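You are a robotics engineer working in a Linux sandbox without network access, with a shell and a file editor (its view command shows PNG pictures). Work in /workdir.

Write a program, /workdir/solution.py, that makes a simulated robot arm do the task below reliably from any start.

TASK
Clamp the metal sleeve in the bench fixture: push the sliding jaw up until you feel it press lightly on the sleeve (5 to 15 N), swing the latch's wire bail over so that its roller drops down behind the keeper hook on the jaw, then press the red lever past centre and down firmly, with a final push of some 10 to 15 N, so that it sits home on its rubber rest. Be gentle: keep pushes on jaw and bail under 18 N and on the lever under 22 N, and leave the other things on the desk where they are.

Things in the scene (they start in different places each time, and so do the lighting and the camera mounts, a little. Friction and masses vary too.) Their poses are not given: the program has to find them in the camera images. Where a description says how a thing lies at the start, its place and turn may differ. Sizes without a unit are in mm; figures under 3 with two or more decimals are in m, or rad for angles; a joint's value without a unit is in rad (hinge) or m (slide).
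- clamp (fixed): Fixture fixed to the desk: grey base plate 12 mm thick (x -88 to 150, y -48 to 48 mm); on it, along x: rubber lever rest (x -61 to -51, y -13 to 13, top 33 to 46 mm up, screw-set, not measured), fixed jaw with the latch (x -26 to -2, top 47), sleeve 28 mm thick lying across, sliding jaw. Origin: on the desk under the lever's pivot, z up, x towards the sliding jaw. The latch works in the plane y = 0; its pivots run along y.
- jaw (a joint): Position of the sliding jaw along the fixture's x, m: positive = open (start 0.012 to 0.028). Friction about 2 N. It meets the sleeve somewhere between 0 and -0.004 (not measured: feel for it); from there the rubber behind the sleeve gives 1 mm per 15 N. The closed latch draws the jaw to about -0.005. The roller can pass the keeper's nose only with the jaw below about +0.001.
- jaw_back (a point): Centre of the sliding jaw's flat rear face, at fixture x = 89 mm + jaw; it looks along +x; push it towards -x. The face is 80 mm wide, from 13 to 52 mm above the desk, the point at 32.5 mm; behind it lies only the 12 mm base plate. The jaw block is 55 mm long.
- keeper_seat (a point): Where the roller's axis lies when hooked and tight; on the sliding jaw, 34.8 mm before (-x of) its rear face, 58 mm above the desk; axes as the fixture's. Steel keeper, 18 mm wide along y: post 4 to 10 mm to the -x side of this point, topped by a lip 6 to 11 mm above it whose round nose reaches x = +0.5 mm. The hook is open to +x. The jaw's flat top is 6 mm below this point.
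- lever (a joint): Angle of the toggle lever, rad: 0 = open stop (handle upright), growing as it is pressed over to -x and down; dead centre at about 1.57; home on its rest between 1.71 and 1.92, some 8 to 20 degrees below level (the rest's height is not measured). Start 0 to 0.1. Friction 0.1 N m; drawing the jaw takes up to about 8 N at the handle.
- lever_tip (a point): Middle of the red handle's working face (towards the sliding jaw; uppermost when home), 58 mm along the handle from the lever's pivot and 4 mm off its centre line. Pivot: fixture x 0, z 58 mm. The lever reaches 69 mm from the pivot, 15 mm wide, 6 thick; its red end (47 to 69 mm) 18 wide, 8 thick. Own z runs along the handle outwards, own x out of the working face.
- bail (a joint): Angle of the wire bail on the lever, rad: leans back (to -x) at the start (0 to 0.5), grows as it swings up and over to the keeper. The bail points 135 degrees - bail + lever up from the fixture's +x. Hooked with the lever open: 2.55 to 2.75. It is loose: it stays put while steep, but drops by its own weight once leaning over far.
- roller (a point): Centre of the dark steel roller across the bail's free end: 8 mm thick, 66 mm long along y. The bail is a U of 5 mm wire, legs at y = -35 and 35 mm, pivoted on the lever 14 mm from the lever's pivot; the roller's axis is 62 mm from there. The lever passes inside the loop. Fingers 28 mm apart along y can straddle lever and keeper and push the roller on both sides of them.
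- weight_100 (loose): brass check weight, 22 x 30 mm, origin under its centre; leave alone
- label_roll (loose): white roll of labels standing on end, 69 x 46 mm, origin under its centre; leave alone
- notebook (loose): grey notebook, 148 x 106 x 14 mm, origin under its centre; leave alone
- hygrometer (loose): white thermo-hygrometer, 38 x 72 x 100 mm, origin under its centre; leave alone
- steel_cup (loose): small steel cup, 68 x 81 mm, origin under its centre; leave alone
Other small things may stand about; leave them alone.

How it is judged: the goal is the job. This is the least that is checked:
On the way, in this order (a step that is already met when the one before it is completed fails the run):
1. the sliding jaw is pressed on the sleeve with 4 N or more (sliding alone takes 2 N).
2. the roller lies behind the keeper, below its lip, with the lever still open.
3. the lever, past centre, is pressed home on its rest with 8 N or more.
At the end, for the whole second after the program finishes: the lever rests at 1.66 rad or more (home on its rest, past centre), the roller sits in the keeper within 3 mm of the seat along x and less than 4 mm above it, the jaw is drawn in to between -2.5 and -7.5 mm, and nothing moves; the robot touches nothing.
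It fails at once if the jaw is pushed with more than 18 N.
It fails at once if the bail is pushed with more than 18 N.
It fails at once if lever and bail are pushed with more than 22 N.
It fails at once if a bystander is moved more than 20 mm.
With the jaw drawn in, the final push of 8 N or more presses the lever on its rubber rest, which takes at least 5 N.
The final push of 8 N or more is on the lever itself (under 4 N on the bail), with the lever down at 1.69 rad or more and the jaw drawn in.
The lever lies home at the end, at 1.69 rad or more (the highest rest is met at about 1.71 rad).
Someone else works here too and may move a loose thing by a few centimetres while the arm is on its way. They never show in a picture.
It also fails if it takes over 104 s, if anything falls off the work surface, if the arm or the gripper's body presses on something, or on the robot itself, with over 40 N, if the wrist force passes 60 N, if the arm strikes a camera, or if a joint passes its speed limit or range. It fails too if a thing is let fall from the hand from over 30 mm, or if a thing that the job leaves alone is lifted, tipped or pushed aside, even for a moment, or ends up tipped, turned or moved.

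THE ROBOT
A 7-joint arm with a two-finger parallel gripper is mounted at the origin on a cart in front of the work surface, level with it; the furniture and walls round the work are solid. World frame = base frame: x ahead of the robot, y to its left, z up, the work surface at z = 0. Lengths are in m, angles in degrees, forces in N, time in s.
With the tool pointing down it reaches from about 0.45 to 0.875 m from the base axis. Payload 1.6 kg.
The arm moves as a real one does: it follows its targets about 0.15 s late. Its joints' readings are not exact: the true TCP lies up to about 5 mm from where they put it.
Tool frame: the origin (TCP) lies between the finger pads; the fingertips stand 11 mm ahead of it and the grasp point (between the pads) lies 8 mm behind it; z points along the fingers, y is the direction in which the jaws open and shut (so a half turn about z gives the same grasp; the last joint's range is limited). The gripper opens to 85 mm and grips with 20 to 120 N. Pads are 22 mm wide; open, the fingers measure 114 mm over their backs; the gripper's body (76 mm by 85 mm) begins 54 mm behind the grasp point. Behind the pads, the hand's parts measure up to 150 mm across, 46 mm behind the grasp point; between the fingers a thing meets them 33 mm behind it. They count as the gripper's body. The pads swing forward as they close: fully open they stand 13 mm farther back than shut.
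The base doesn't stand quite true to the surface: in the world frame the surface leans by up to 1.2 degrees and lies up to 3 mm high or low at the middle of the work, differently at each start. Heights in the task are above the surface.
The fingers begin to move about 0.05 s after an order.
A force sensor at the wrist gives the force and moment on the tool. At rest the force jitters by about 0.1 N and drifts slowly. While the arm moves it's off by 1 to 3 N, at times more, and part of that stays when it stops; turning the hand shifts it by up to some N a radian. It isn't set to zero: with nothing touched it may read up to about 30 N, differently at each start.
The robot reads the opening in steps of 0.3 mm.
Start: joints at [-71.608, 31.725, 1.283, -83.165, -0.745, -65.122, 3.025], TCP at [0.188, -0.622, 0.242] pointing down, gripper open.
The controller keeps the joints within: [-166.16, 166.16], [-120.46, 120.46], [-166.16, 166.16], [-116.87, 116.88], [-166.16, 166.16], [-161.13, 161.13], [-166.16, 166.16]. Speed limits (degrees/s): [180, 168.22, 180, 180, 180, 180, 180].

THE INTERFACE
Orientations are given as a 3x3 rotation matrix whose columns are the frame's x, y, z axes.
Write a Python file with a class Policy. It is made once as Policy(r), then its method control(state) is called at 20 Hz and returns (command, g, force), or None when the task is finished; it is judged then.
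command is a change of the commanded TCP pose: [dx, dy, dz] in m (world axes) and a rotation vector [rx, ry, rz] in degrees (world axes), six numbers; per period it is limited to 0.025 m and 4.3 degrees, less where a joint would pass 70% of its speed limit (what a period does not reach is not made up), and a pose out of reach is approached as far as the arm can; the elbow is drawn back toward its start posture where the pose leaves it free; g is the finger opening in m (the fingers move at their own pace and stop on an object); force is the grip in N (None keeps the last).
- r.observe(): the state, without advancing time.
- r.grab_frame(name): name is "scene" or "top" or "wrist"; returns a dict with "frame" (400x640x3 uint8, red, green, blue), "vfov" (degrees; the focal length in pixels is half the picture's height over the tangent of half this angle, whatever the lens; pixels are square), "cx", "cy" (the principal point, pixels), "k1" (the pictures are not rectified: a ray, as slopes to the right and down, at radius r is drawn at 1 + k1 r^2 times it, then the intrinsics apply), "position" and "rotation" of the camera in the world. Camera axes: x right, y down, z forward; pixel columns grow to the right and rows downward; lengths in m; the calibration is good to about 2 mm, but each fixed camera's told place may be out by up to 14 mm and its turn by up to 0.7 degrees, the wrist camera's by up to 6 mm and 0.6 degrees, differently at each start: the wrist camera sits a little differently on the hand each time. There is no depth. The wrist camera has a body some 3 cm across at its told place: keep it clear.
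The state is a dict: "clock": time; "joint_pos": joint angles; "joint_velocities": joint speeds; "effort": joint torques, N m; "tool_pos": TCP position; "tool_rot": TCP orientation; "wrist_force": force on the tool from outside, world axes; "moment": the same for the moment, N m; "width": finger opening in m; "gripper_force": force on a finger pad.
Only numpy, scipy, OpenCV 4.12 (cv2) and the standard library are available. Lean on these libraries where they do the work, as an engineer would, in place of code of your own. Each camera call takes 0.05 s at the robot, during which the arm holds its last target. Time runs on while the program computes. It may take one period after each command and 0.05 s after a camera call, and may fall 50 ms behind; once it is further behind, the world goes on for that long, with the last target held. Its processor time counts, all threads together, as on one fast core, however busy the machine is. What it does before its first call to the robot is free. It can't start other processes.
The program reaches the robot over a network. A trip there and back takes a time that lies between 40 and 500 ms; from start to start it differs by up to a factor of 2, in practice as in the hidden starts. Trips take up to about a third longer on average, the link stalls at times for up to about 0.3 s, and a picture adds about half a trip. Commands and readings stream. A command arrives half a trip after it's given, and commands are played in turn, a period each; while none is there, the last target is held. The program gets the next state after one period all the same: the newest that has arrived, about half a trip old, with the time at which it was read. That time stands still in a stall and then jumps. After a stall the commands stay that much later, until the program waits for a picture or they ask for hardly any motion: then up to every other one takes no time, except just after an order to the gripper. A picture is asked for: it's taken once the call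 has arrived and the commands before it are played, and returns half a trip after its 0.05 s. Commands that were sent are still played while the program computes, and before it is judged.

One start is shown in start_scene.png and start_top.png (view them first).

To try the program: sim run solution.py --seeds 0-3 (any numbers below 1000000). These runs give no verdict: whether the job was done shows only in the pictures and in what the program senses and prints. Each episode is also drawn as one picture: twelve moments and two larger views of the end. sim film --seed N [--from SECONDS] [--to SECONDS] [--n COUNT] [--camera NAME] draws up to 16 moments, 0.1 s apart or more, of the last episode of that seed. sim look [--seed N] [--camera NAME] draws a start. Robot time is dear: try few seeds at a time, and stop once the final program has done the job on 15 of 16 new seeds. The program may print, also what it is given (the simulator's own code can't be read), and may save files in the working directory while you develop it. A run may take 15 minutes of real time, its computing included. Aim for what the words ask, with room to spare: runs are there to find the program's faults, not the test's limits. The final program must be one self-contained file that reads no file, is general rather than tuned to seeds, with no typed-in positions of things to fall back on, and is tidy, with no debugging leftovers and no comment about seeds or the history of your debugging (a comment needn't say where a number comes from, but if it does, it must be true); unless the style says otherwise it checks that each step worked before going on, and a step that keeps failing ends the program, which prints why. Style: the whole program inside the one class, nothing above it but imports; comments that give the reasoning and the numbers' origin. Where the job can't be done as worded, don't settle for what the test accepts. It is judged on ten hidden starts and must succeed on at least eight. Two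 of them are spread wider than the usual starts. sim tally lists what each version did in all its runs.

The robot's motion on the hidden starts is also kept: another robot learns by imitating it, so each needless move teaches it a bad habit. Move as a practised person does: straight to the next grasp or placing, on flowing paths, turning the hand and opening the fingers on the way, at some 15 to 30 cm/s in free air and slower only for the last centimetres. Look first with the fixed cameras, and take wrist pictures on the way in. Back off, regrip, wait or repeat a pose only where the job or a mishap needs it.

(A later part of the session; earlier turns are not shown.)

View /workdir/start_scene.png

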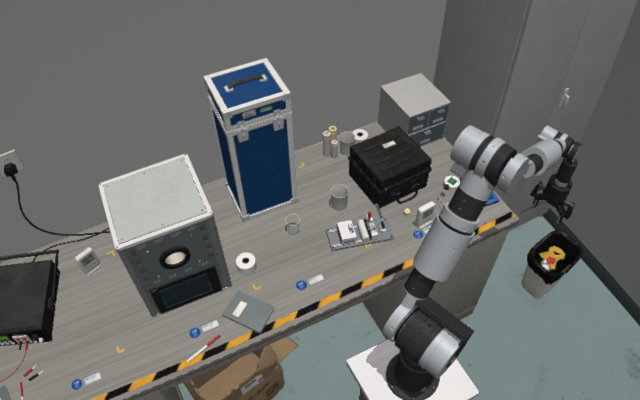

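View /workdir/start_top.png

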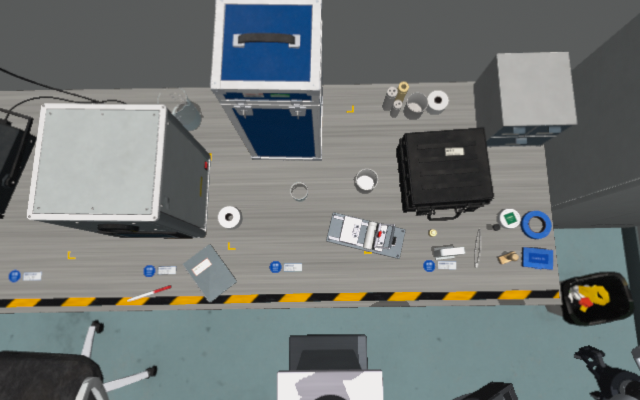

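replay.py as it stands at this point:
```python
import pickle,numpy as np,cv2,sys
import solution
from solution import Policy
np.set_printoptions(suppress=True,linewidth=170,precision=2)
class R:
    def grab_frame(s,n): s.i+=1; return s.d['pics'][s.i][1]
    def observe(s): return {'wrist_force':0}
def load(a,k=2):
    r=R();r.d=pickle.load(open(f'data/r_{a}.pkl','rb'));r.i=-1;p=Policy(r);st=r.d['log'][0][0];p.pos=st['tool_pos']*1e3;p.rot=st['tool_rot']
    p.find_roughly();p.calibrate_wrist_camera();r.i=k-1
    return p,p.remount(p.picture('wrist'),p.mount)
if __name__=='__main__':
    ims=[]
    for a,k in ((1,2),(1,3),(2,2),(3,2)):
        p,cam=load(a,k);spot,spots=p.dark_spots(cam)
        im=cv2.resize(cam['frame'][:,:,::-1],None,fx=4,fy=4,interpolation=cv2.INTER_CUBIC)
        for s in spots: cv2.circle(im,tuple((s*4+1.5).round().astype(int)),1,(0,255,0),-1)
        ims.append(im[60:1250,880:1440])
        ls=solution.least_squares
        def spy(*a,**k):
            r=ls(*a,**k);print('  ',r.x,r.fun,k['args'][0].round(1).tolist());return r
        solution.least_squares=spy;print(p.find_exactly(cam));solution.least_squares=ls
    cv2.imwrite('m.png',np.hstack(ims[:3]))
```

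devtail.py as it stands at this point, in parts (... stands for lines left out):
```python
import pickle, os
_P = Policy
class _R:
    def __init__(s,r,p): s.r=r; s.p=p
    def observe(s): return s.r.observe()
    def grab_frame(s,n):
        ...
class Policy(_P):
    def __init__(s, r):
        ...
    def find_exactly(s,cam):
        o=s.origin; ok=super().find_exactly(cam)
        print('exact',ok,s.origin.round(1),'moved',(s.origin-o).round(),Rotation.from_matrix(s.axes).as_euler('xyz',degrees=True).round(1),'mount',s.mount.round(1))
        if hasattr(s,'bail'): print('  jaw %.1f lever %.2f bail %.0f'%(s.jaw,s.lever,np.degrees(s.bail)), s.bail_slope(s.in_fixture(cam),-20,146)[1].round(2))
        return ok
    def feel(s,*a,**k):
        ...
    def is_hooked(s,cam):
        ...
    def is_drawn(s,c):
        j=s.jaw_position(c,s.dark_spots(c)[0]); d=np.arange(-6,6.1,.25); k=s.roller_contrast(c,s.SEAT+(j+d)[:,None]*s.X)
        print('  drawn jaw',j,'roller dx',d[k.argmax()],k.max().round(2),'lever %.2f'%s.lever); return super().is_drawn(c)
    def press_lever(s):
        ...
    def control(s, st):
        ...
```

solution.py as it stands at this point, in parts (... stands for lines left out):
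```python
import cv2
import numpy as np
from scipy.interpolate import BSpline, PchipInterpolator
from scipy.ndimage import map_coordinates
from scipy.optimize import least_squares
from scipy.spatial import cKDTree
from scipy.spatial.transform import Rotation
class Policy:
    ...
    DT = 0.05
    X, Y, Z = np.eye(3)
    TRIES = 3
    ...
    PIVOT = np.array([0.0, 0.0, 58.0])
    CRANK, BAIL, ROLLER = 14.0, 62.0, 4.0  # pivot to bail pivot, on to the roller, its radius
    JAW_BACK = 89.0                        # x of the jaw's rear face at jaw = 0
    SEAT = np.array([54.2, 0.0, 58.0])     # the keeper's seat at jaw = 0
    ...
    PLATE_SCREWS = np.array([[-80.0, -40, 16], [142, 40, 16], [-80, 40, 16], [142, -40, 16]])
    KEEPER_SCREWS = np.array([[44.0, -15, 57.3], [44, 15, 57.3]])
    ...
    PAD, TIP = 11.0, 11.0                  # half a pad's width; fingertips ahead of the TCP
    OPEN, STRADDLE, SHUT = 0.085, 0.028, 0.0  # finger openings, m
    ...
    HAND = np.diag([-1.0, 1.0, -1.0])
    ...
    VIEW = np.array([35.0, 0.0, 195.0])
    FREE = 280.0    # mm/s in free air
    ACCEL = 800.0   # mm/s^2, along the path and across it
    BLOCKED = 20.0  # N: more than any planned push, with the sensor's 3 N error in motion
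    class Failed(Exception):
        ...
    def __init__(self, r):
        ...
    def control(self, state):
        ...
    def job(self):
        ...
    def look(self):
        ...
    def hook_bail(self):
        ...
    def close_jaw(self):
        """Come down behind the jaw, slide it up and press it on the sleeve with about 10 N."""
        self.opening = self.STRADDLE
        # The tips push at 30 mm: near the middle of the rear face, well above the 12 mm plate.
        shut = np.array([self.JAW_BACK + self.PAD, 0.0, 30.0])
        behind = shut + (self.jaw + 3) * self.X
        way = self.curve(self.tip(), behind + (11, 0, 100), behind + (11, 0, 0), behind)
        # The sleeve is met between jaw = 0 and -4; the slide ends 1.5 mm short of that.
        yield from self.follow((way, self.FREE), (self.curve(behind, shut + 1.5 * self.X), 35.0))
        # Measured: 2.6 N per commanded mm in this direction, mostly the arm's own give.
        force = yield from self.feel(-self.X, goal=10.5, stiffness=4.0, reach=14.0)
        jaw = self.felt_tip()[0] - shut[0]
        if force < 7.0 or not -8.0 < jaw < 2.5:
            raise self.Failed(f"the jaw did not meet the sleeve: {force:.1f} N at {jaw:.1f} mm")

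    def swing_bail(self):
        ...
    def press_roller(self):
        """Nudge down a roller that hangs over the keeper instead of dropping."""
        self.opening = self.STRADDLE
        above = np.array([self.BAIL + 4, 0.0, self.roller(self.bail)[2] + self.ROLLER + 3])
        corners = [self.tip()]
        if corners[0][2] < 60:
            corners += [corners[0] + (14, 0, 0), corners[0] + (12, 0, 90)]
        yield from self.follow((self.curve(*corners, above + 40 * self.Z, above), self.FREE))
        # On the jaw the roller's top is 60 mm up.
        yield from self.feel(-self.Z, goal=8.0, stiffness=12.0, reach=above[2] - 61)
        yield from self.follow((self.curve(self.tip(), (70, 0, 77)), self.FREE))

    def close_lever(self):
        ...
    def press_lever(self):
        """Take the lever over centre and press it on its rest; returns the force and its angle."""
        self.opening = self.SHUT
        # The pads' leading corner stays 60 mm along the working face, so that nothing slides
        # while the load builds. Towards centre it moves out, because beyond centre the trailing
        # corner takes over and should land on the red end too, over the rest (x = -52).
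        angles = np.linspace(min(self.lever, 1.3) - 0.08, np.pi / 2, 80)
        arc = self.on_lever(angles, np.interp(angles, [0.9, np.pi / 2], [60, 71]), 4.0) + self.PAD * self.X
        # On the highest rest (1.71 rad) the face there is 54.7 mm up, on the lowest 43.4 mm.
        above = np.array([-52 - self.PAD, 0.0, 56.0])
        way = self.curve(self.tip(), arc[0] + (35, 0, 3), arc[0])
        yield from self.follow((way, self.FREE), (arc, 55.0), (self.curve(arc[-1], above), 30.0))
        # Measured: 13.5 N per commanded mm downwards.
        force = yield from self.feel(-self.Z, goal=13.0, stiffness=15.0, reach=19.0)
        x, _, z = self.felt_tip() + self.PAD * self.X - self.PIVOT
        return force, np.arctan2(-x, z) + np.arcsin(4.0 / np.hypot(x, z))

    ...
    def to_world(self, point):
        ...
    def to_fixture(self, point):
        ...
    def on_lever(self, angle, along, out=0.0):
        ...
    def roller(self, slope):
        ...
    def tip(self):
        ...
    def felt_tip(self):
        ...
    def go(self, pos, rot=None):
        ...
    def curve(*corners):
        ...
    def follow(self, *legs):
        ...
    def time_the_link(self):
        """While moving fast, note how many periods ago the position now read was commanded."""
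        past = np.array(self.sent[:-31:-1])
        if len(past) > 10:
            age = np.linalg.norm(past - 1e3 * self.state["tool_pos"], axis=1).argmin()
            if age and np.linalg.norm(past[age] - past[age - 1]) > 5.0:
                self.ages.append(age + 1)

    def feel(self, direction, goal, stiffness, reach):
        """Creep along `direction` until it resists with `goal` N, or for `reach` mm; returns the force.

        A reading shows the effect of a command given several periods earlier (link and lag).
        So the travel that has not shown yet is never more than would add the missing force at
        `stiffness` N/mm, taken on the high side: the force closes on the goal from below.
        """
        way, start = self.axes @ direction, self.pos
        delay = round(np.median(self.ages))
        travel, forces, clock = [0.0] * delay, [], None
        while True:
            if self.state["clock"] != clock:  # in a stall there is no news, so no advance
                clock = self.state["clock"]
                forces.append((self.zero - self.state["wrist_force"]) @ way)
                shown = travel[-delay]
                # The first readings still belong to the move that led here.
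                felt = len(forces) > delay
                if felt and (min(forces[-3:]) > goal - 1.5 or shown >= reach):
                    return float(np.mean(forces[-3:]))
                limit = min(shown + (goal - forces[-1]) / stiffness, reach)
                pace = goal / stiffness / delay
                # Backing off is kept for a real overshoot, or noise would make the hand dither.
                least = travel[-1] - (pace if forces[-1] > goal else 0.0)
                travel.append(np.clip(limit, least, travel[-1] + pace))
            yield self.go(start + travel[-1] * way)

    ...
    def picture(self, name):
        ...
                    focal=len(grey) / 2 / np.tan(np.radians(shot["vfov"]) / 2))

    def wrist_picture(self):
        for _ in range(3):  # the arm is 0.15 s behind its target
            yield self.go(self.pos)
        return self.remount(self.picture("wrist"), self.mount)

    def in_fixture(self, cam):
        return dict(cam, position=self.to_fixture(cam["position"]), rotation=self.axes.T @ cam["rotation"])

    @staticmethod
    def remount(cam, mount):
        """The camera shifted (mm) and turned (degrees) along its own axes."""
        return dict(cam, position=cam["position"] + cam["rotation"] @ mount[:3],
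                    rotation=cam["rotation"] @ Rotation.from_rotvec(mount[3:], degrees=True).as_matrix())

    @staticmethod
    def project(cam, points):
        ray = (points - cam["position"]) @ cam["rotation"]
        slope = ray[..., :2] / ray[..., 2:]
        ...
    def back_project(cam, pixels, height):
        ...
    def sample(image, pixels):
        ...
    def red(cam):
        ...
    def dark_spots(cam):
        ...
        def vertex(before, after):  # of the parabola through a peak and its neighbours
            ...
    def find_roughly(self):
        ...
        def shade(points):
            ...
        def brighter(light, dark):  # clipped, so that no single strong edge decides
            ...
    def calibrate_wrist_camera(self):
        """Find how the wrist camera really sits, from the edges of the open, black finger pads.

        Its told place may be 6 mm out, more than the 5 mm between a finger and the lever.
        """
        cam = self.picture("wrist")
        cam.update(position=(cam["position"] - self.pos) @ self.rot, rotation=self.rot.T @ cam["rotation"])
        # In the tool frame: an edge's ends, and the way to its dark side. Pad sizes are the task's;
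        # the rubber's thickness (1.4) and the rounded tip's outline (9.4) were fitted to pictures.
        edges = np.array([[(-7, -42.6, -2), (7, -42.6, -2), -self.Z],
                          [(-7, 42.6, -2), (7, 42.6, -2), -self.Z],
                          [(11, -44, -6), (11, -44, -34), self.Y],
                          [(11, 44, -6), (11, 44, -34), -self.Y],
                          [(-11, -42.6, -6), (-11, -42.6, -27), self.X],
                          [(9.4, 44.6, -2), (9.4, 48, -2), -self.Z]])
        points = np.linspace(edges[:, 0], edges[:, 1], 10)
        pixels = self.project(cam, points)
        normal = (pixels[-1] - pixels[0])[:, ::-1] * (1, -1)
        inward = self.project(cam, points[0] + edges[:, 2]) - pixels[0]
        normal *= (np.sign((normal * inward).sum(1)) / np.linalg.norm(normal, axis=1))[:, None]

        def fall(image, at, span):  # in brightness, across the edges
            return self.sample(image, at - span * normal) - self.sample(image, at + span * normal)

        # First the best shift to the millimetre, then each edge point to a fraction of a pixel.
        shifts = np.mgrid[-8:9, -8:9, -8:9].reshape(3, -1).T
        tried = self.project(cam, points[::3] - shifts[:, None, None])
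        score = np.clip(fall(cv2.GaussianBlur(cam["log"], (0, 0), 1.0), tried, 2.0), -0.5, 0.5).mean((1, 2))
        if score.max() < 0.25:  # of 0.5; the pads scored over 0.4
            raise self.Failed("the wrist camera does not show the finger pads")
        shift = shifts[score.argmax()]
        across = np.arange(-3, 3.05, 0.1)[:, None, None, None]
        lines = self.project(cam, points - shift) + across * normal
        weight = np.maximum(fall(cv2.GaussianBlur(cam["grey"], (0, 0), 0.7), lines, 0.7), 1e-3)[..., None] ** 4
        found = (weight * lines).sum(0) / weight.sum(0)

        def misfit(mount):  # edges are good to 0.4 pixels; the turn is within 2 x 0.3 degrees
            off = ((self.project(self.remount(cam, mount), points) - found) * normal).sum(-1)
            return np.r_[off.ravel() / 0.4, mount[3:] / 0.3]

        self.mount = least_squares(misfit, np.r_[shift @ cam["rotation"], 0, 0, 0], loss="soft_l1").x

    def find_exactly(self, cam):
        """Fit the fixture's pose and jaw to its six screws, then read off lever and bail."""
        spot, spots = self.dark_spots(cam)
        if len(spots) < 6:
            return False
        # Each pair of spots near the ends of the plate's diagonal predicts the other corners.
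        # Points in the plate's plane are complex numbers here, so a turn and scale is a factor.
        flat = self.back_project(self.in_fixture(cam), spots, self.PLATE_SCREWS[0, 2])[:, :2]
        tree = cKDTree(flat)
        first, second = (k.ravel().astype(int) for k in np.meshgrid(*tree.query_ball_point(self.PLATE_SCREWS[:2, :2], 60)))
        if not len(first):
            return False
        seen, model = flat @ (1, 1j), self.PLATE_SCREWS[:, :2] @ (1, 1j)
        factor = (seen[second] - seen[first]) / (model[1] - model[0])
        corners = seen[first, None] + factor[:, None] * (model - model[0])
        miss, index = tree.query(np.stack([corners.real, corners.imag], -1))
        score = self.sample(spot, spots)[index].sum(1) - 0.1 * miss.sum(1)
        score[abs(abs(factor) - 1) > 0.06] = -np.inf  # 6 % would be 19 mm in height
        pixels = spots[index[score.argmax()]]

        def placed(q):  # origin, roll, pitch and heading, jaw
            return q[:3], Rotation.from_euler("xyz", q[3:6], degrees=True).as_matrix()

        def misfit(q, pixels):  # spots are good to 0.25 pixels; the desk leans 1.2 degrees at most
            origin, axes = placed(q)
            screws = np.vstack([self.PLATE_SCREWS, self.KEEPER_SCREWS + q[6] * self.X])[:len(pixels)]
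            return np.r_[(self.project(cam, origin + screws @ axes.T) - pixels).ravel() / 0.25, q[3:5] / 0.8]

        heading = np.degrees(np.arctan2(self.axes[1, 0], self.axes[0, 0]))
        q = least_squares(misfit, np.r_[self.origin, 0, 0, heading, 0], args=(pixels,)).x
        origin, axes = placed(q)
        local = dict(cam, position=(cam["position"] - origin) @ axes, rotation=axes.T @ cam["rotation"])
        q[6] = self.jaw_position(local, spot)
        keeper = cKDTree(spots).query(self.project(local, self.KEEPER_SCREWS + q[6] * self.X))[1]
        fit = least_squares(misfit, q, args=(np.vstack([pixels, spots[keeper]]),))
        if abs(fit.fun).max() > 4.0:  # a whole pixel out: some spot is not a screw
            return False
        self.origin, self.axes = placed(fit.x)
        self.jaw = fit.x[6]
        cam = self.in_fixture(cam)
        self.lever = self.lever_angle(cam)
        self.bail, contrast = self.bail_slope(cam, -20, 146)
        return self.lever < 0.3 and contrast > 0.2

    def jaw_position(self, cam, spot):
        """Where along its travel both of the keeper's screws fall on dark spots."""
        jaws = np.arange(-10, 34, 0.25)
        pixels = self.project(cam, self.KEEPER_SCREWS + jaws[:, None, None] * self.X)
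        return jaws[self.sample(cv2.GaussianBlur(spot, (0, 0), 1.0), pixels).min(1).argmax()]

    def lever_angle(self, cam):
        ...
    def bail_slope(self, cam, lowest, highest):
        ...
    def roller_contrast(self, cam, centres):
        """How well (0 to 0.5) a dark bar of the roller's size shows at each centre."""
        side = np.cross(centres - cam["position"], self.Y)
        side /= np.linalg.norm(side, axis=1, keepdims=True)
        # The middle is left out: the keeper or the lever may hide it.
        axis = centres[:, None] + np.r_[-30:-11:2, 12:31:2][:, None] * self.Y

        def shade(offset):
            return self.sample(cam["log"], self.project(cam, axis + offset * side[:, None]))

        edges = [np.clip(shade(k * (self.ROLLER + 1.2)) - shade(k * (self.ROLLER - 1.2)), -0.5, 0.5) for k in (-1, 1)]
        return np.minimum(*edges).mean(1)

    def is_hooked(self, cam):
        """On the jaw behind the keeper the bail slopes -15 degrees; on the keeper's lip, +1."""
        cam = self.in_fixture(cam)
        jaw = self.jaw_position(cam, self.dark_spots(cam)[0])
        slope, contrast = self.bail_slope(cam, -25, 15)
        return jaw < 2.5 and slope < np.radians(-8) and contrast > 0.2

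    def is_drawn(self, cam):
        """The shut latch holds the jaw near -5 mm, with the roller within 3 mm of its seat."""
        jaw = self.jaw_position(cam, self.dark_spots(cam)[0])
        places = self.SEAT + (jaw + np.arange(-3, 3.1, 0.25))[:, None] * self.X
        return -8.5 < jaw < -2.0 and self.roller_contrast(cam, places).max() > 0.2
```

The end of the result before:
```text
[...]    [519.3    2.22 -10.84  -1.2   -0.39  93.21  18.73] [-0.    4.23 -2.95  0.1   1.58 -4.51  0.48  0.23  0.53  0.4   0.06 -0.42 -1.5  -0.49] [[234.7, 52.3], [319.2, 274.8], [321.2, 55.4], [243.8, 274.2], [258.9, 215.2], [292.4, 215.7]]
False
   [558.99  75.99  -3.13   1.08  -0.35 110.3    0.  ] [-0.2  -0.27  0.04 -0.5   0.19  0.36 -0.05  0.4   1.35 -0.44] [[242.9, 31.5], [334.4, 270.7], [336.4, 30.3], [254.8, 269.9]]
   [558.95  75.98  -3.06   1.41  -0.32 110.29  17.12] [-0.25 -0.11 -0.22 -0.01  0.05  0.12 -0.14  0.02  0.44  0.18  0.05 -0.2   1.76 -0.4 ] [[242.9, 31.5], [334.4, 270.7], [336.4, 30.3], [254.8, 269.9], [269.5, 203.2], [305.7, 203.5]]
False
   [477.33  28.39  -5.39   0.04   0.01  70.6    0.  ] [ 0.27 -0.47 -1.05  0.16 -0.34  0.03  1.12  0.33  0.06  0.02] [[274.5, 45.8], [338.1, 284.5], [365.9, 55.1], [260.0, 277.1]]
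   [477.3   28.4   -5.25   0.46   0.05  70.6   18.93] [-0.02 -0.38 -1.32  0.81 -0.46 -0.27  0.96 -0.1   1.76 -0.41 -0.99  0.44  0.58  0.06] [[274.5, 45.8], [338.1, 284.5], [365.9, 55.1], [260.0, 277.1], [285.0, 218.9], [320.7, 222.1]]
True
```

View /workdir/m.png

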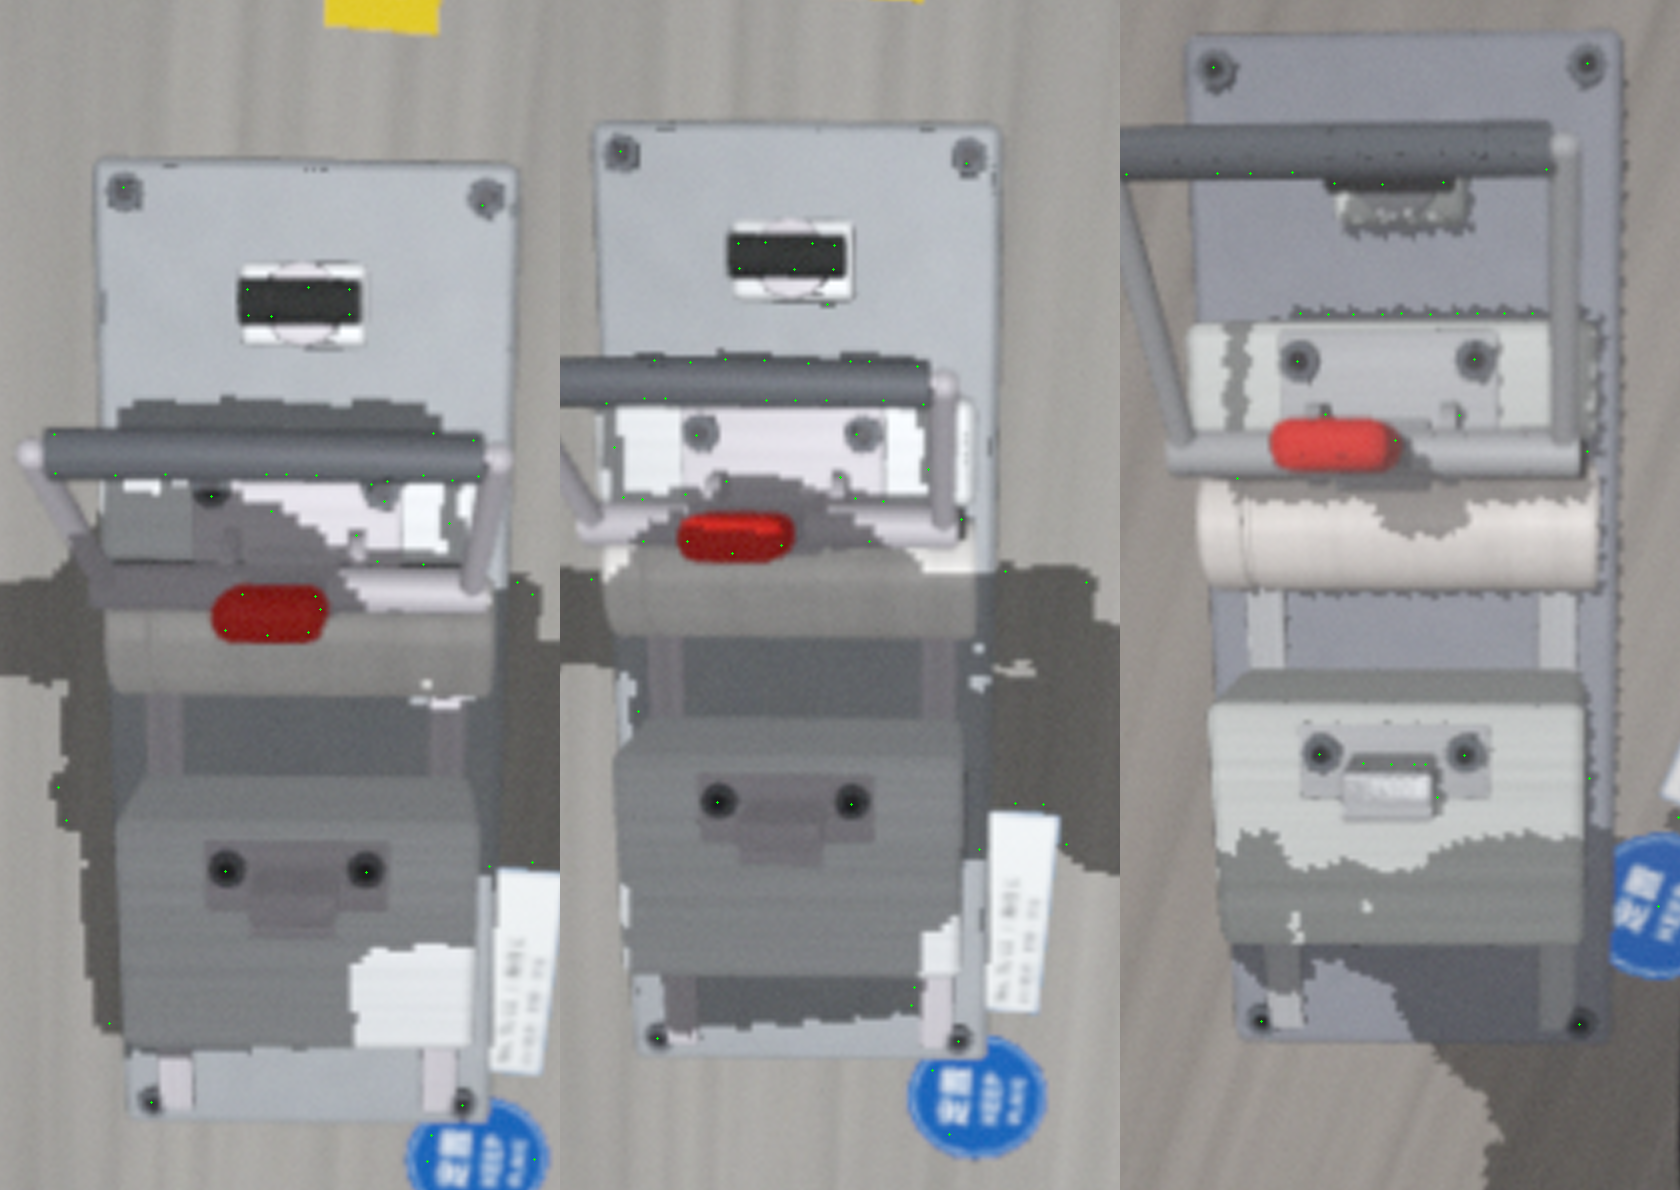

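```bash
cd /workdir; python3 - <<'E'
s=open('solution.py').read()
a=s.index('        def placed(q):');b=s.index('    def jaw_position')
s=s[:a]+'''        def placed(q):  # origin; roll, pitch and heading; jaw
            return q[:3], Rotation.from_euler("xyz", q[3:6], degrees=True).as_matrix()

        def screws(q):
            origin, axes = placed(q)
            return origin + np.vstack([self.PLATE_SCREWS, self.KEEPER_SCREWS + q[6] * self.X]) @ axes.T

        def misfit(q, pixels):  # screws are found to 0.25 pixels; the desk leans 1.2 degrees at most
            return np.r_[(self.project(cam, screws(q)[:len(pixels)]) - pixels).ravel() / 0.25, q[3:5] / 0.8]

        heading = np.degrees(np.arctan2(self.axes[1, 0], self.axes[0, 0]))
        q = least_squares(misfit, np.r_[self.origin, 0, 0, heading, 0], args=(pixels,)).x
        q[6] = self.jaw_position(self.seen_from(cam, *placed(q)), spot)
        fit = least_squares(misfit, q, args=(self.screw_centres(cam, screws(q)),), loss="soft_l1")
        if abs(fit.fun).max() > 6.0:  # 1.5 pixels out: some spot is not a screw
            return False
        self.origin, self.axes = placed(fit.x)
        self.jaw = fit.x[6]
        cam = self.in_fixture(cam)
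        self.lever = self.lever_angle(cam)
        self.bail, contrast = self.bail_slope(cam, -20, 150)
        return self.lever < 0.3 and contrast > 0.15

    def screw_centres(self, cam, guesses):
        """The pixels, within 3 mm of the guesses, round which socket and head are darkest within.

        A glint can wash out a socket, and a shadow then drags its dark spot to the head's rim.
        Counting only the sign of a contrast, near enough, finds the middle regardless.
        """
        angles = np.linspace(0, 2 * np.pi, 16, endpoint=False)
        ring = np.c_[np.cos(angles), np.sin(angles), 0 * angles]
        centres = guesses[:, None] + np.mgrid[-3:3.1:0.3, -3:3.1:0.3, 0:1].reshape(3, -1).T

        def shade(radius):
            return self.sample(cam["log"], self.project(cam, centres[:, :, None] + radius * ring))

        # In the pictures a socket's radius is about 1.8 mm and a head's 4 mm.
        score = np.tanh((shade(2.7) - shade(1.0)) / 0.1).mean(-1) + 0.5 * np.tanh((shade(4.9) - shade(3.1)) / 0.1).mean(-1)
        weight = np.exp(score / 0.05)[..., None]
        return self.project(cam, (weight * centres).sum(1) / weight.sum(1))

'''+s[b:]
s=s.replace('''    def in_fixture(self, cam):
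        return dict(cam, position=self.to_fixture(cam["position"]), rotation=self.axes.T @ cam["rotation"])
''','''    def in_fixture(self, cam):
        return self.seen_from(cam, self.origin, self.axes)

    @staticmethod
    def seen_from(cam, origin, axes):
        """The camera, with its pose given in another frame."""
        return dict(cam, position=(cam["position"] - origin) @ axes, rotation=axes.T @ cam["rotation"])
''')
s=s.replace('''        cam = self.picture("wrist")
        cam.update(position=(cam["position"] - self.pos) @ self.rot, rotation=self.rot.T @ cam["rotation"])
''','''        cam = self.seen_from(self.picture("wrist"), self.pos, self.rot)
''')
a=s.index('        # The middle is left out');b=s.index('    def is_hooked')
s=s[:a]+'''
        def shade(along, across):
            points = centres[:, None] + np.multiply.outer(along, self.Y) + across * side[:, None]
            return self.sample(cam["log"], self.project(cam, points))

        def darker(inside, outside):
            return np.clip(shade(*outside) - shade(*inside), -0.3, 0.3).mean(1)

        # Its sides, but for the middle, which keeper or lever may hide; and its ends, where the
        # bright wire stands out even if the roller lies against a shadow.
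        along, ends = np.r_[-30:-11:2, 12:31:2], np.array([-1, 1])
        sides = sum(darker((along, k * (self.ROLLER - 1.2)), (along, k * (self.ROLLER + 1.2))) for k in (-1, 1))
        return (sides + darker((31 * ends, 0), (35 * ends, 0))) / 3

'''+s[b:]
s=s.replace("How well (0 to 0.5) a dark","How well (up to 0.3) a dark").replace("contrast > 0.2","contrast > 0.15").replace(".max() > 0.2",".max() > 0.15")
open('solution.py','w').write(s)
E
cat > ev.py <<'E'
from replay import *
import time
from scipy.signal import find_peaks
ims=[]
for arg in sys.argv[1:]:
    a,k=(arg+':2').split(':')[:2];p,cam=load(a,int(k))
    ls=solution.least_squares;out=[]
    def spy(*a,**k):
        r=ls(*a,**k);out.append(r);return r
    solution.least_squares=spy;t=time.time();ok=p.find_exactly(cam);t=time.time()-t;solution.least_squares=ls
    c=p.in_fixture(cam);sl=np.arange(-20,150,.5);k=p.roller_contrast(c,p.roller(np.radians(sl))) if hasattr(p,'lever') else sl*0
    i=find_peaks(k,distance=16)[0];i=i[np.argsort(-k[i])[:2]]
    print(arg,ok,out[-1].x,'res px max %.2f rms %.2f'%(abs(out[-1].fun[:12]).max()/4,out[-1].fun[:12].std()/4),'lever %.2f'%getattr(p,'lever',9),sl[i],k[i],'%.3f'%t)
    im=cv2.resize(cam['frame'][:,:,::-1],None,fx=3,fy=3,interpolation=cv2.INTER_CUBIC)
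    if hasattr(p,'bail'):
      for s in p.project(c,np.vstack([p.PLATE_SCREWS,p.KEEPER_SCREWS+p.jaw*p.X,p.roller(p.bail)+np.outer([-33,0,33],p.Y),p.on_lever(p.lever,69)+np.outer([-9,9],p.Y)])): cv2.circle(im,tuple((s*3+1).round().astype(int)),2,(0,255,0),-1)
    u=int(p.project(c,np.array([0,0,60]))[0]*3);ims.append(im[:960,u-200:u+200])
ims=ims[:10]+[ims[0]*0]*(10-len(ims));m=np.vstack([np.hstack(ims[:5]),np.hstack(ims[5:])]);cv2.imwrite('m.png',m[m.any((1,2))])
E
python3 ev.py 0 1 1:3 1:4 2 2:3 3
```

View /workdir/m.png

```text
0 True [495.78 -52.71  -2.9    0.66  -0.53  67.55  25.96] res px max 0.28 rms 0.13 lever -0.01 [113.   95.5] [0.29 0.11] 0.081
1 False [519.4    1.65 -11.7   -1.04  -1.52  93.46  20.3 ] res px max 2.02 rms 0.60 lever 9.00 [] [] 0.062
1:3 True [519.18   1.83 -10.42  -1.21  -0.57  93.2   18.99] res px max 0.68 rms 0.27 lever 0.05 [117.   75.5] [0.28 0.13] 0.068
1:4 True [519.06   1.76 -10.64  -0.97  -1.05  93.26  19.66] res px max 0.92 rms 0.32 lever 0.02 [116.  95.] [0.3  0.11] 0.075
2 True [558.89  76.02  -4.61   1.39  -0.94 110.29  17.8 ] res px max 0.25 rms 0.12 lever 0.01 [139.5  71. ] [0.25 0.09] 0.085
2:3 True [558.76  76.13  -4.23   1.38  -0.73 110.31  17.44] res px max 0.27 rms 0.12 lever 0.02 [140. 132.] [0.27 0.12] 0.075
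3 True [477.34  28.57  -5.85   0.49  -0.4   70.6   18.94] res px max 0.29 rms 0.16 lever 0.05 [126.   60.5] [0.3  0.13] 0.071
```

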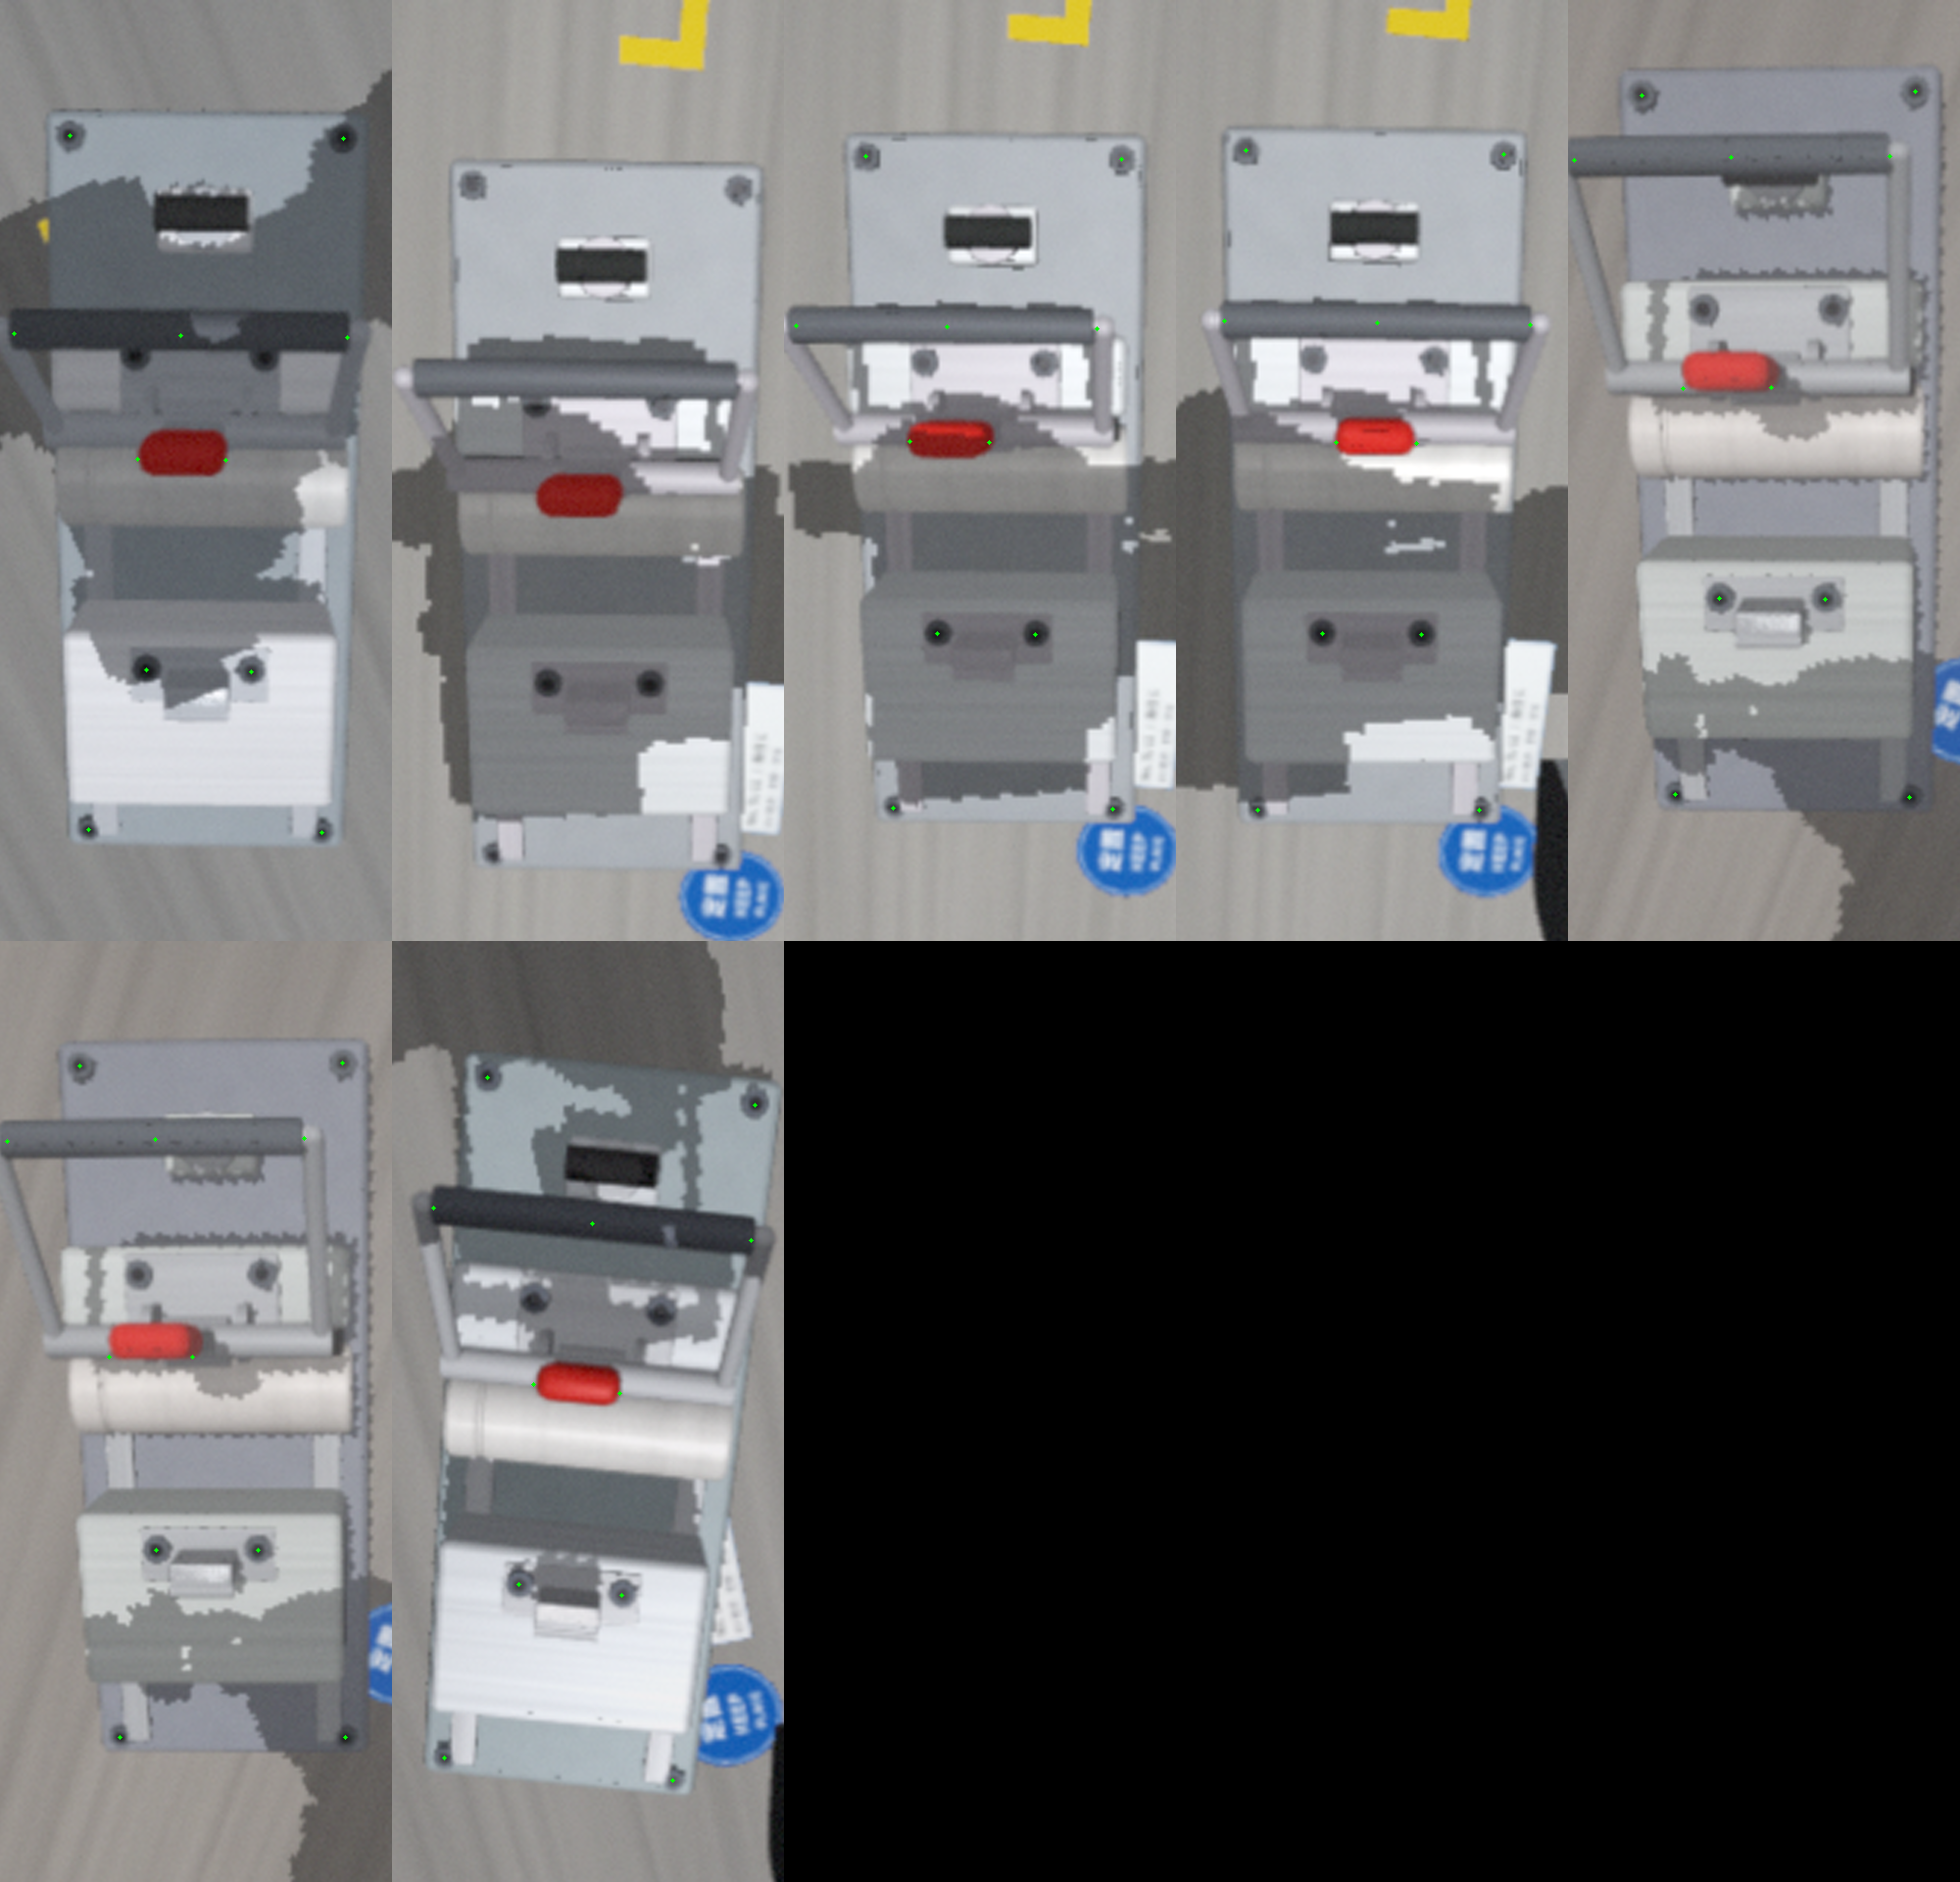

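```bash
cd /workdir; cat > tune.py <<'E'
from replay import *
import itertools
D=[load(a,k) for a,k in ((0,2),(1,2),(1,3),(1,4),(2,2),(2,3),(3,2))]
for ws,wh,ts,th,rh in [(1,.5,.1,.1,4),(1,1,.1,.1,4),(1,1,.3,.1,4),(1,1,.3,.2,4),(1,2,.3,.2,4),(0,1,.3,.2,4),(1,0,.3,.2,4),(1,1,.3,.2,3.6),(1,1,.3,.3,3.6),(1,1,.5,.3,3.6)]:
    def sc(self,cam,guesses):
        angles = np.linspace(0, 2 * np.pi, 16, endpoint=False)
        ring = np.c_[np.cos(angles), np.sin(angles), 0 * angles]
        centres = guesses[:, None] + np.mgrid[-3:3.1:0.3, -3:3.1:0.3, 0:1].reshape(3, -1).T
        shade=lambda radius:self.sample(cam["log"], self.project(cam, centres[:, :, None] + radius * ring))
        score = ws*np.tanh((shade(2.7) - shade(1.0)) / ts).mean(-1) + wh * np.tanh((shade(rh+.9) - shade(rh-.9)) / th).mean(-1)
        weight = np.exp(score / 0.05)[..., None]
        return self.project(cam, (weight * centres).sum(1) / weight.sum(1))
    Policy.screw_centres=sc;o=[]
    for p,cam in D:
        ls=solution.least_squares;out=[]
        def spy(*a,**k):
            r=ls(*a,**k);out.append(r);return r
        solution.least_squares=spy;p.find_exactly(cam);solution.least_squares=ls
        o.append((abs(out[-1].fun[:12]).max()/4,out[-1].x[2],out[-1].x[4]))
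    print((ws,wh,ts,th,rh),*np.array(o).T)
E
python3 tune.py
```

```text
(1, 0.5, 0.1, 0.1, 4) [0.28 2.02 0.68 0.92 0.25 0.27 0.29] [ -2.9  -11.7  -10.42 -10.64  -4.61  -4.23  -5.85] [-0.53 -1.52 -0.57 -1.05 -0.94 -0.73 -0.4 ]
(1, 1, 0.1, 0.1, 4) [0.37 0.8  0.69 0.69 0.41 0.3  0.58] [ -3.46 -10.81 -10.49 -10.79  -5.14  -4.77  -6.29] [-0.64 -0.82 -0.59 -0.86 -0.99 -0.74 -0.29]
(1, 1, 0.3, 0.1, 4) [0.18 1.25 0.62 0.71 0.18 0.15 0.37] [ -2.31 -11.12 -10.62 -11.51  -4.49  -4.06  -5.16] [-0.26 -1.16 -0.71 -1.41 -0.82 -0.64  0.17]
(1, 1, 0.3, 0.2, 4) [0.19 0.56 0.7  0.51 0.27 0.19 0.37] [ -2.87 -10.75 -10.84 -11.36  -4.79  -4.44  -5.6 ] [-0.51 -0.69 -0.68 -1.17 -0.87 -0.68 -0.14]
(1, 2, 0.3, 0.2, 4) [0.32 0.62 0.8  0.68 0.47 0.37 0.56] [ -3.43 -10.73 -11.21 -11.67  -5.45  -5.13  -6.11] [-0.63 -0.46 -0.7  -0.95 -1.03 -0.75 -0.09]
(0, 1, 0.3, 0.2, 4) [0.63 0.9  0.82 0.69 0.7  0.64 1.  ] [ -5.43 -11.68 -12.63 -12.21  -7.44  -7.26  -8.04] [-1.12 -0.47 -1.06 -0.43 -1.45 -1.14 -0.39]
(1, 0, 0.3, 0.2, 4) [0.15 2.02 2.43 0.89 0.09 0.12 0.14] [-1.24 -9.96 -9.25 -8.08 -2.83 -2.53 -4.21] [-0.08 -0.78 -0.36 -0.24 -0.2  -0.22  0.13]
(1, 1, 0.3, 0.2, 3.6) [0.07 1.1  0.55 0.72 0.17 0.14 0.83] [ -2.1  -10.26 -10.69 -10.24  -3.79  -3.95  -5.21] [-0.43 -0.75 -0.76 -1.14 -0.5  -0.55  0.03]
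(1, 1, 0.3, 0.3, 3.6) [0.14 1.01 0.59 0.77 0.21 0.15 0.69] [ -2.45 -10.34 -10.78 -10.39  -3.72  -3.82  -5.47] [-0.54 -0.71 -0.77 -1.13 -0.48 -0.49 -0.12]
(1, 1, 0.5, 0.3, 3.6) [0.11 0.62 0.56 0.66 0.15 0.14 0.82] [ -2.33 -10.38 -11.07 -10.63  -4.02  -4.02  -5.58] [-0.48 -0.62 -0.88 -1.11 -0.6  -0.56 -0.02]
```

```bash
cd /workdir; sed -i 's/for ws,wh,ts,th,rh in .*/for ws,wh,ts,th,rh,dz in [(1,1,.5,.3,3.6,2),(1,1,.5,.3,4,2),(1.5,1,.5,.2,4,2),(2,1,.5,.2,4,2),(2,1,.5,.2,3.8,2),(2,1,.5,.2,3.8,3),(2,1,.7,.2,3.8,2),(3,1,1,.15,3.8,2),(0,1,1,.2,3.8,2),(0,1,1,.2,3.8,3)]:/; s/shade=lambda radius:/shade=lambda radius,d=0:/; s/+ radius \* ring))/+ radius * ring-d*self.Z))/; s/shade(rh+.9) - shade(rh-.9)/shade(rh+.9,dz) - shade(rh-.9,dz)/; s/print((ws,wh,ts,th,rh)/print((ws,wh,ts,th,rh,dz)/' tune.py; python3 tune.py
```

```text
(1, 1, 0.5, 0.3, 3.6, 2) [0.34 0.64 0.78 0.67 0.31 0.28 0.6 ] [ -2.28  -8.96 -10.52  -9.22  -4.35  -3.97  -5.19] [-0.46 -0.29 -0.91 -0.41 -0.8  -0.73 -0.04]
(1, 1, 0.5, 0.3, 4, 2) [0.24 0.52 0.73 0.54 0.32 0.26 0.46] [ -2.17  -9.22 -10.22  -9.97  -4.11  -3.84  -4.98] [-0.53 -0.32 -0.69 -0.69 -0.79 -0.72 -0.18]
(1.5, 1, 0.5, 0.2, 4, 2) [0.22 0.52 0.74 0.47 0.27 0.21 0.36] [-1.81 -9.23 -9.93 -9.82 -3.85 -3.54 -4.68] [-0.39 -0.42 -0.63 -0.8  -0.71 -0.63 -0.03]
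(2, 1, 0.5, 0.2, 4, 2) [0.18 0.88 0.67 0.41 0.21 0.16 0.27] [-1.69 -9.46 -9.81 -9.47 -3.72 -3.42 -4.61] [-0.32 -0.61 -0.59 -0.72 -0.64 -0.58 -0.03]
(2, 1, 0.5, 0.2, 3.8, 2) [0.2  1.07 0.69 0.39 0.21 0.15 0.3 ] [-1.74 -9.21 -9.96 -8.6  -3.87 -3.52 -4.66] [-0.29 -0.58 -0.67 -0.37 -0.65 -0.61  0.02]
(2, 1, 0.5, 0.2, 3.8, 3) [0.22 0.66 0.68 0.34 0.23 0.19 0.29] [-1.54 -8.21 -9.62 -7.6  -3.6  -3.28 -4.53] [-0.33 -0.21 -0.64 -0.07 -0.61 -0.57 -0.02]
(2, 1, 0.7, 0.2, 3.8, 2) [0.2  0.63 0.71 0.44 0.22 0.16 0.35] [ -1.78  -9.06 -10.07  -9.35  -3.95  -3.59  -4.71] [-0.3  -0.41 -0.7  -0.6  -0.67 -0.62  0.03]
(3, 1, 1, 0.15, 3.8, 2) [0.2  1.08 0.65 0.35 0.16 0.12 0.25] [-1.62 -9.18 -9.94 -8.86 -3.82 -3.44 -4.57] [-0.22 -0.59 -0.69 -0.48 -0.62 -0.55  0.11]
(0, 1, 1, 0.2, 3.8, 2) [0.77 1.02 0.9  0.79 0.7  0.7  1.26] [ -3.7   -9.75 -11.03 -10.29  -5.7   -5.52  -6.42] [-1.08 -0.45 -1.25 -0.3  -1.39 -1.09 -0.3 ]
(0, 1, 1, 0.2, 3.8, 3) [0.78 1.02 0.91 0.8  0.71 0.71 1.27] [ -2.72  -8.78 -10.06  -9.31  -4.71  -4.54  -5.45] [-1.08 -0.45 -1.26 -0.29 -1.38 -1.08 -0.29]
```

```bash
cd /workdir; python3 - <<'E'
s=open('solution.py').read()
a=s.index('        def shade(radius):');b=s.index('        weight = np.exp(score')
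s=s[:a]+'''        def rim(radius, depth, full):
            inside, outside = (self.project(cam, centres[:, :, None] + r * ring - depth * self.Z)
                               for r in (radius - 0.9, radius + 0.9))
            return np.tanh((self.sample(cam["log"], outside) - self.sample(cam["log"], inside)) / full).mean(-1)

        # Radii as measured in the pictures; the head's outline lies 3 mm below its top.
        score = 2 * rim(1.85, 0.0, 0.5) + rim(3.8, 3.0, 0.2)
'''+s[b:]
s=s.replace('''        """The pixels, within 3 mm of the guesses, round which socket and head are darkest within.

        A glint can wash out a socket, and a shadow then drags its dark spot to the head's rim.
        Counting only the sign of a contrast, near enough, finds the middle regardless.
''','''        """The screws' pixels: the centres, within 3 mm of the guesses, of socket's and head's rims.

        The socket is the sharper mark, but a glint can wash it out; then the head decides.
''')
s=s.replace("force = yield from self.feel(-self.X, goal=10.5, stiffness=4.0, reach=14.0)","force = yield from self.feel(-self.X, enough=7.5, goal=10.0, stiffness=4.0, reach=14.0)")
s=s.replace("if force < 7.0 or","if force < 7.5 or")
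s=s.replace("self.feel(-self.Z, goal=8.0,","self.feel(-self.Z, enough=5.0, goal=8.0,")
s=s.replace("self.feel(-self.Z, goal=13.0, stiffness=15.0, reach=19.0)","self.feel(-self.Z, enough=11.0, goal=13.5, stiffness=15.0, reach=20.0)")
s=s.replace("0.0, 56.0])","0.0, 57.0])")
s=s.replace("def feel(self, direction, goal,","def feel(self, direction, enough, goal,")
s=s.replace("until it resists with `goal` N, or for `reach` mm; returns the force.","until it resists with `enough` N, or for `reach` mm; returns the force.")
s=s.replace("the force closes on the goal from below.","the force closes on `goal` from below.")
s=s.replace("(min(forces[-3:]) > goal - 1.5 or","(min(forces[-2:]) > enough or").replace("float(np.mean(forces[-3:]))","forces[-1]")
open('solution.py','w').write(s)
E
cat > touch.py <<'E'

_Q=Policy
class Policy(_Q):
    def close_lever(s):
        yield from super().close_lever()
        yield from s.follow((s.curve(s.tip(),(-45,31,110),(-45,31,18)),200))
        yield from s.feel(-s.Z,enough=2.5,goal=8,stiffness=12,reach=14)
        yield from s.follow((s.curve(s.tip(),(-45,31,110)),200))
E
cat solution.py devtail.py touch.py > dev.py; sim run dev.py --seeds 3,111,123,134
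```

```text
seed 3: ran (24.93 s, 0.05 s of it while the program computed)
  peaks (forces smoothed over 0.04 s; joint_speed as a share of its limit): {'wrist_N': 12.28, 'joint_speed': 0.2}
  printed:
    exact True [518.9   1.6  -8. ] moved [-1. 12. -8.] [-0.9 -0.1 93.3] mount [-1.9  0.9  4.4 -0.   0.2 -0. ]
      jaw 18.5 lever 0.07 bail 119 0.25
      feel 7.9 N tip [94.4 -0.1 30.5] cmd [92.2 -0.  30. ] t 5.5-7.2 delay 6.0
      hooked True jaw -5.0 slope -17.5 contrast 0.30
      feel 11.8 N tip [-63.1   0.   47.6] cmd [-63.    0.   46.3] t 13.5-17.6 delay 6.0
      lever angle 1.84
      drawn jaw -6.5 roller dx -0.75 0.3 lever 1.91
      feel 5.0 N tip [-45.1  31.1  13.1] cmd [-45.   31.   12.1] t 20.0-22.8 delay 6.0
    Done: the sleeve is clamped.
    log 6 j4 min -116 j7 max 105
seed 111: ran (24.46 s)
  peaks (forces smoothed over 0.04 s; joint_speed as a share of its limit): {'wrist_N': 13.02, 'joint_speed': 0.27}
  printed:
    exact True [450.   -7.4  -1.2] moved [-5. 10. -1.] [ 0.8  0.1 97. ] mount [-2.6 -1.1  1.7 -0.2  0.2  0.2]
      jaw 13.9 lever 0.02 bail 126 0.28
      feel 8.5 N tip [98.9 -0.4 30.5] cmd [97.4 -0.  30. ] t 5.3-6.3 delay 7.0
      hooked True jaw -0.25 slope -12.5 contrast 0.30
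      feel 11.9 N tip [-63.5  -0.1  47.9] cmd [-63.   -0.   46.7] t 12.8-17.4 delay 7.0
      lever angle 1.84
      drawn jaw -4.75 roller dx 0.25 0.3 lever 1.93
      feel 5.7 N tip [-45.5  30.9  14.4] cmd [-45.   31.   13.4] t 19.8-22.3 delay 7.0
    Done: the sleeve is clamped.
    log 5 j4 min -117 j7 max 91
seed 123: ran (22.66 s)
  peaks (forces smoothed over 0.04 s; joint_speed as a share of its limit): {'wrist_N': 12.38, 'joint_speed': 0.22}
  printed:
    exact True [ 540.4 -212.6   -2.8] moved [-17. -13.  -3.] [ 1.2 -0.5 75.4] mount [-0.8 -0.6  3.4 -0.1  0.1 -0.1]
      jaw 25.2 lever 0.01 bail 115 0.29
      feel 7.8 N tip [96.1 -0.  30.3] cmd [93.7 -0.  30. ] t 5.0-6.5 delay 6.0
      hooked True jaw -3.25 slope -14.5 contrast 0.30
      feel 11.3 N tip [-63.3  -0.   50. ] cmd [-63.   -0.   48.8] t 12.8-16.1 delay 6.0
      lever angle 1.80
      drawn jaw -5.25 roller dx -0.5 0.3 lever 1.90
      feel 3.9 N tip [-45.   31.1  14.1] cmd [-45.   31.   13.5] t 18.4-20.5 delay 6.0
    Done: the sleeve is clamped.
    log 4 j4 min -105 j7 max 97
seed 134: ran (23.62 s)
  peaks (forces smoothed over 0.04 s; joint_speed as a share of its limit): {'wrist_N': 12.3, 'joint_speed': 0.16}
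  printed:
    exact True [670.  -21.6  -6.9] moved [-1. 17. -7.] [  1.   -0.8 102.6] mount [ 2.1  4.7 -0.4 -0.1  0.2 -0.7]
      jaw 12.8 lever 0.03 bail 115 0.28
      feel 8.0 N tip [95.7 -0.3 30.6] cmd [93.7 -0.  30. ] t 5.4-6.8 delay 6.0
      hooked True jaw -3.5 slope -14.0 contrast 0.29
      feel 11.6 N tip [-63.4  -0.1  50.6] cmd [-63.    0.   48.7] t 13.0-16.5 delay 6.0
      lever angle 1.79
      drawn jaw -6.25 roller dx -0.25 0.3 lever 1.89
      feel 2.6 N tip [-45.5  31.   13.5] cmd [-45.   31.   12.5] t 18.9-21.5 delay 6.0
    Done: the sleeve is clamped.
    log 7 j4 min -94 j7 max 90
seed 3 drawn, picture: /workdir/pics/film_15_3.png
seed 111 drawn, picture: /workdir/pics/film_15_111.png
seed 123 drawn, picture: /workdir/pics/film_15_123.png
seed 134 drawn, picture: /workdir/pics/film_15_134.png
4 run
```

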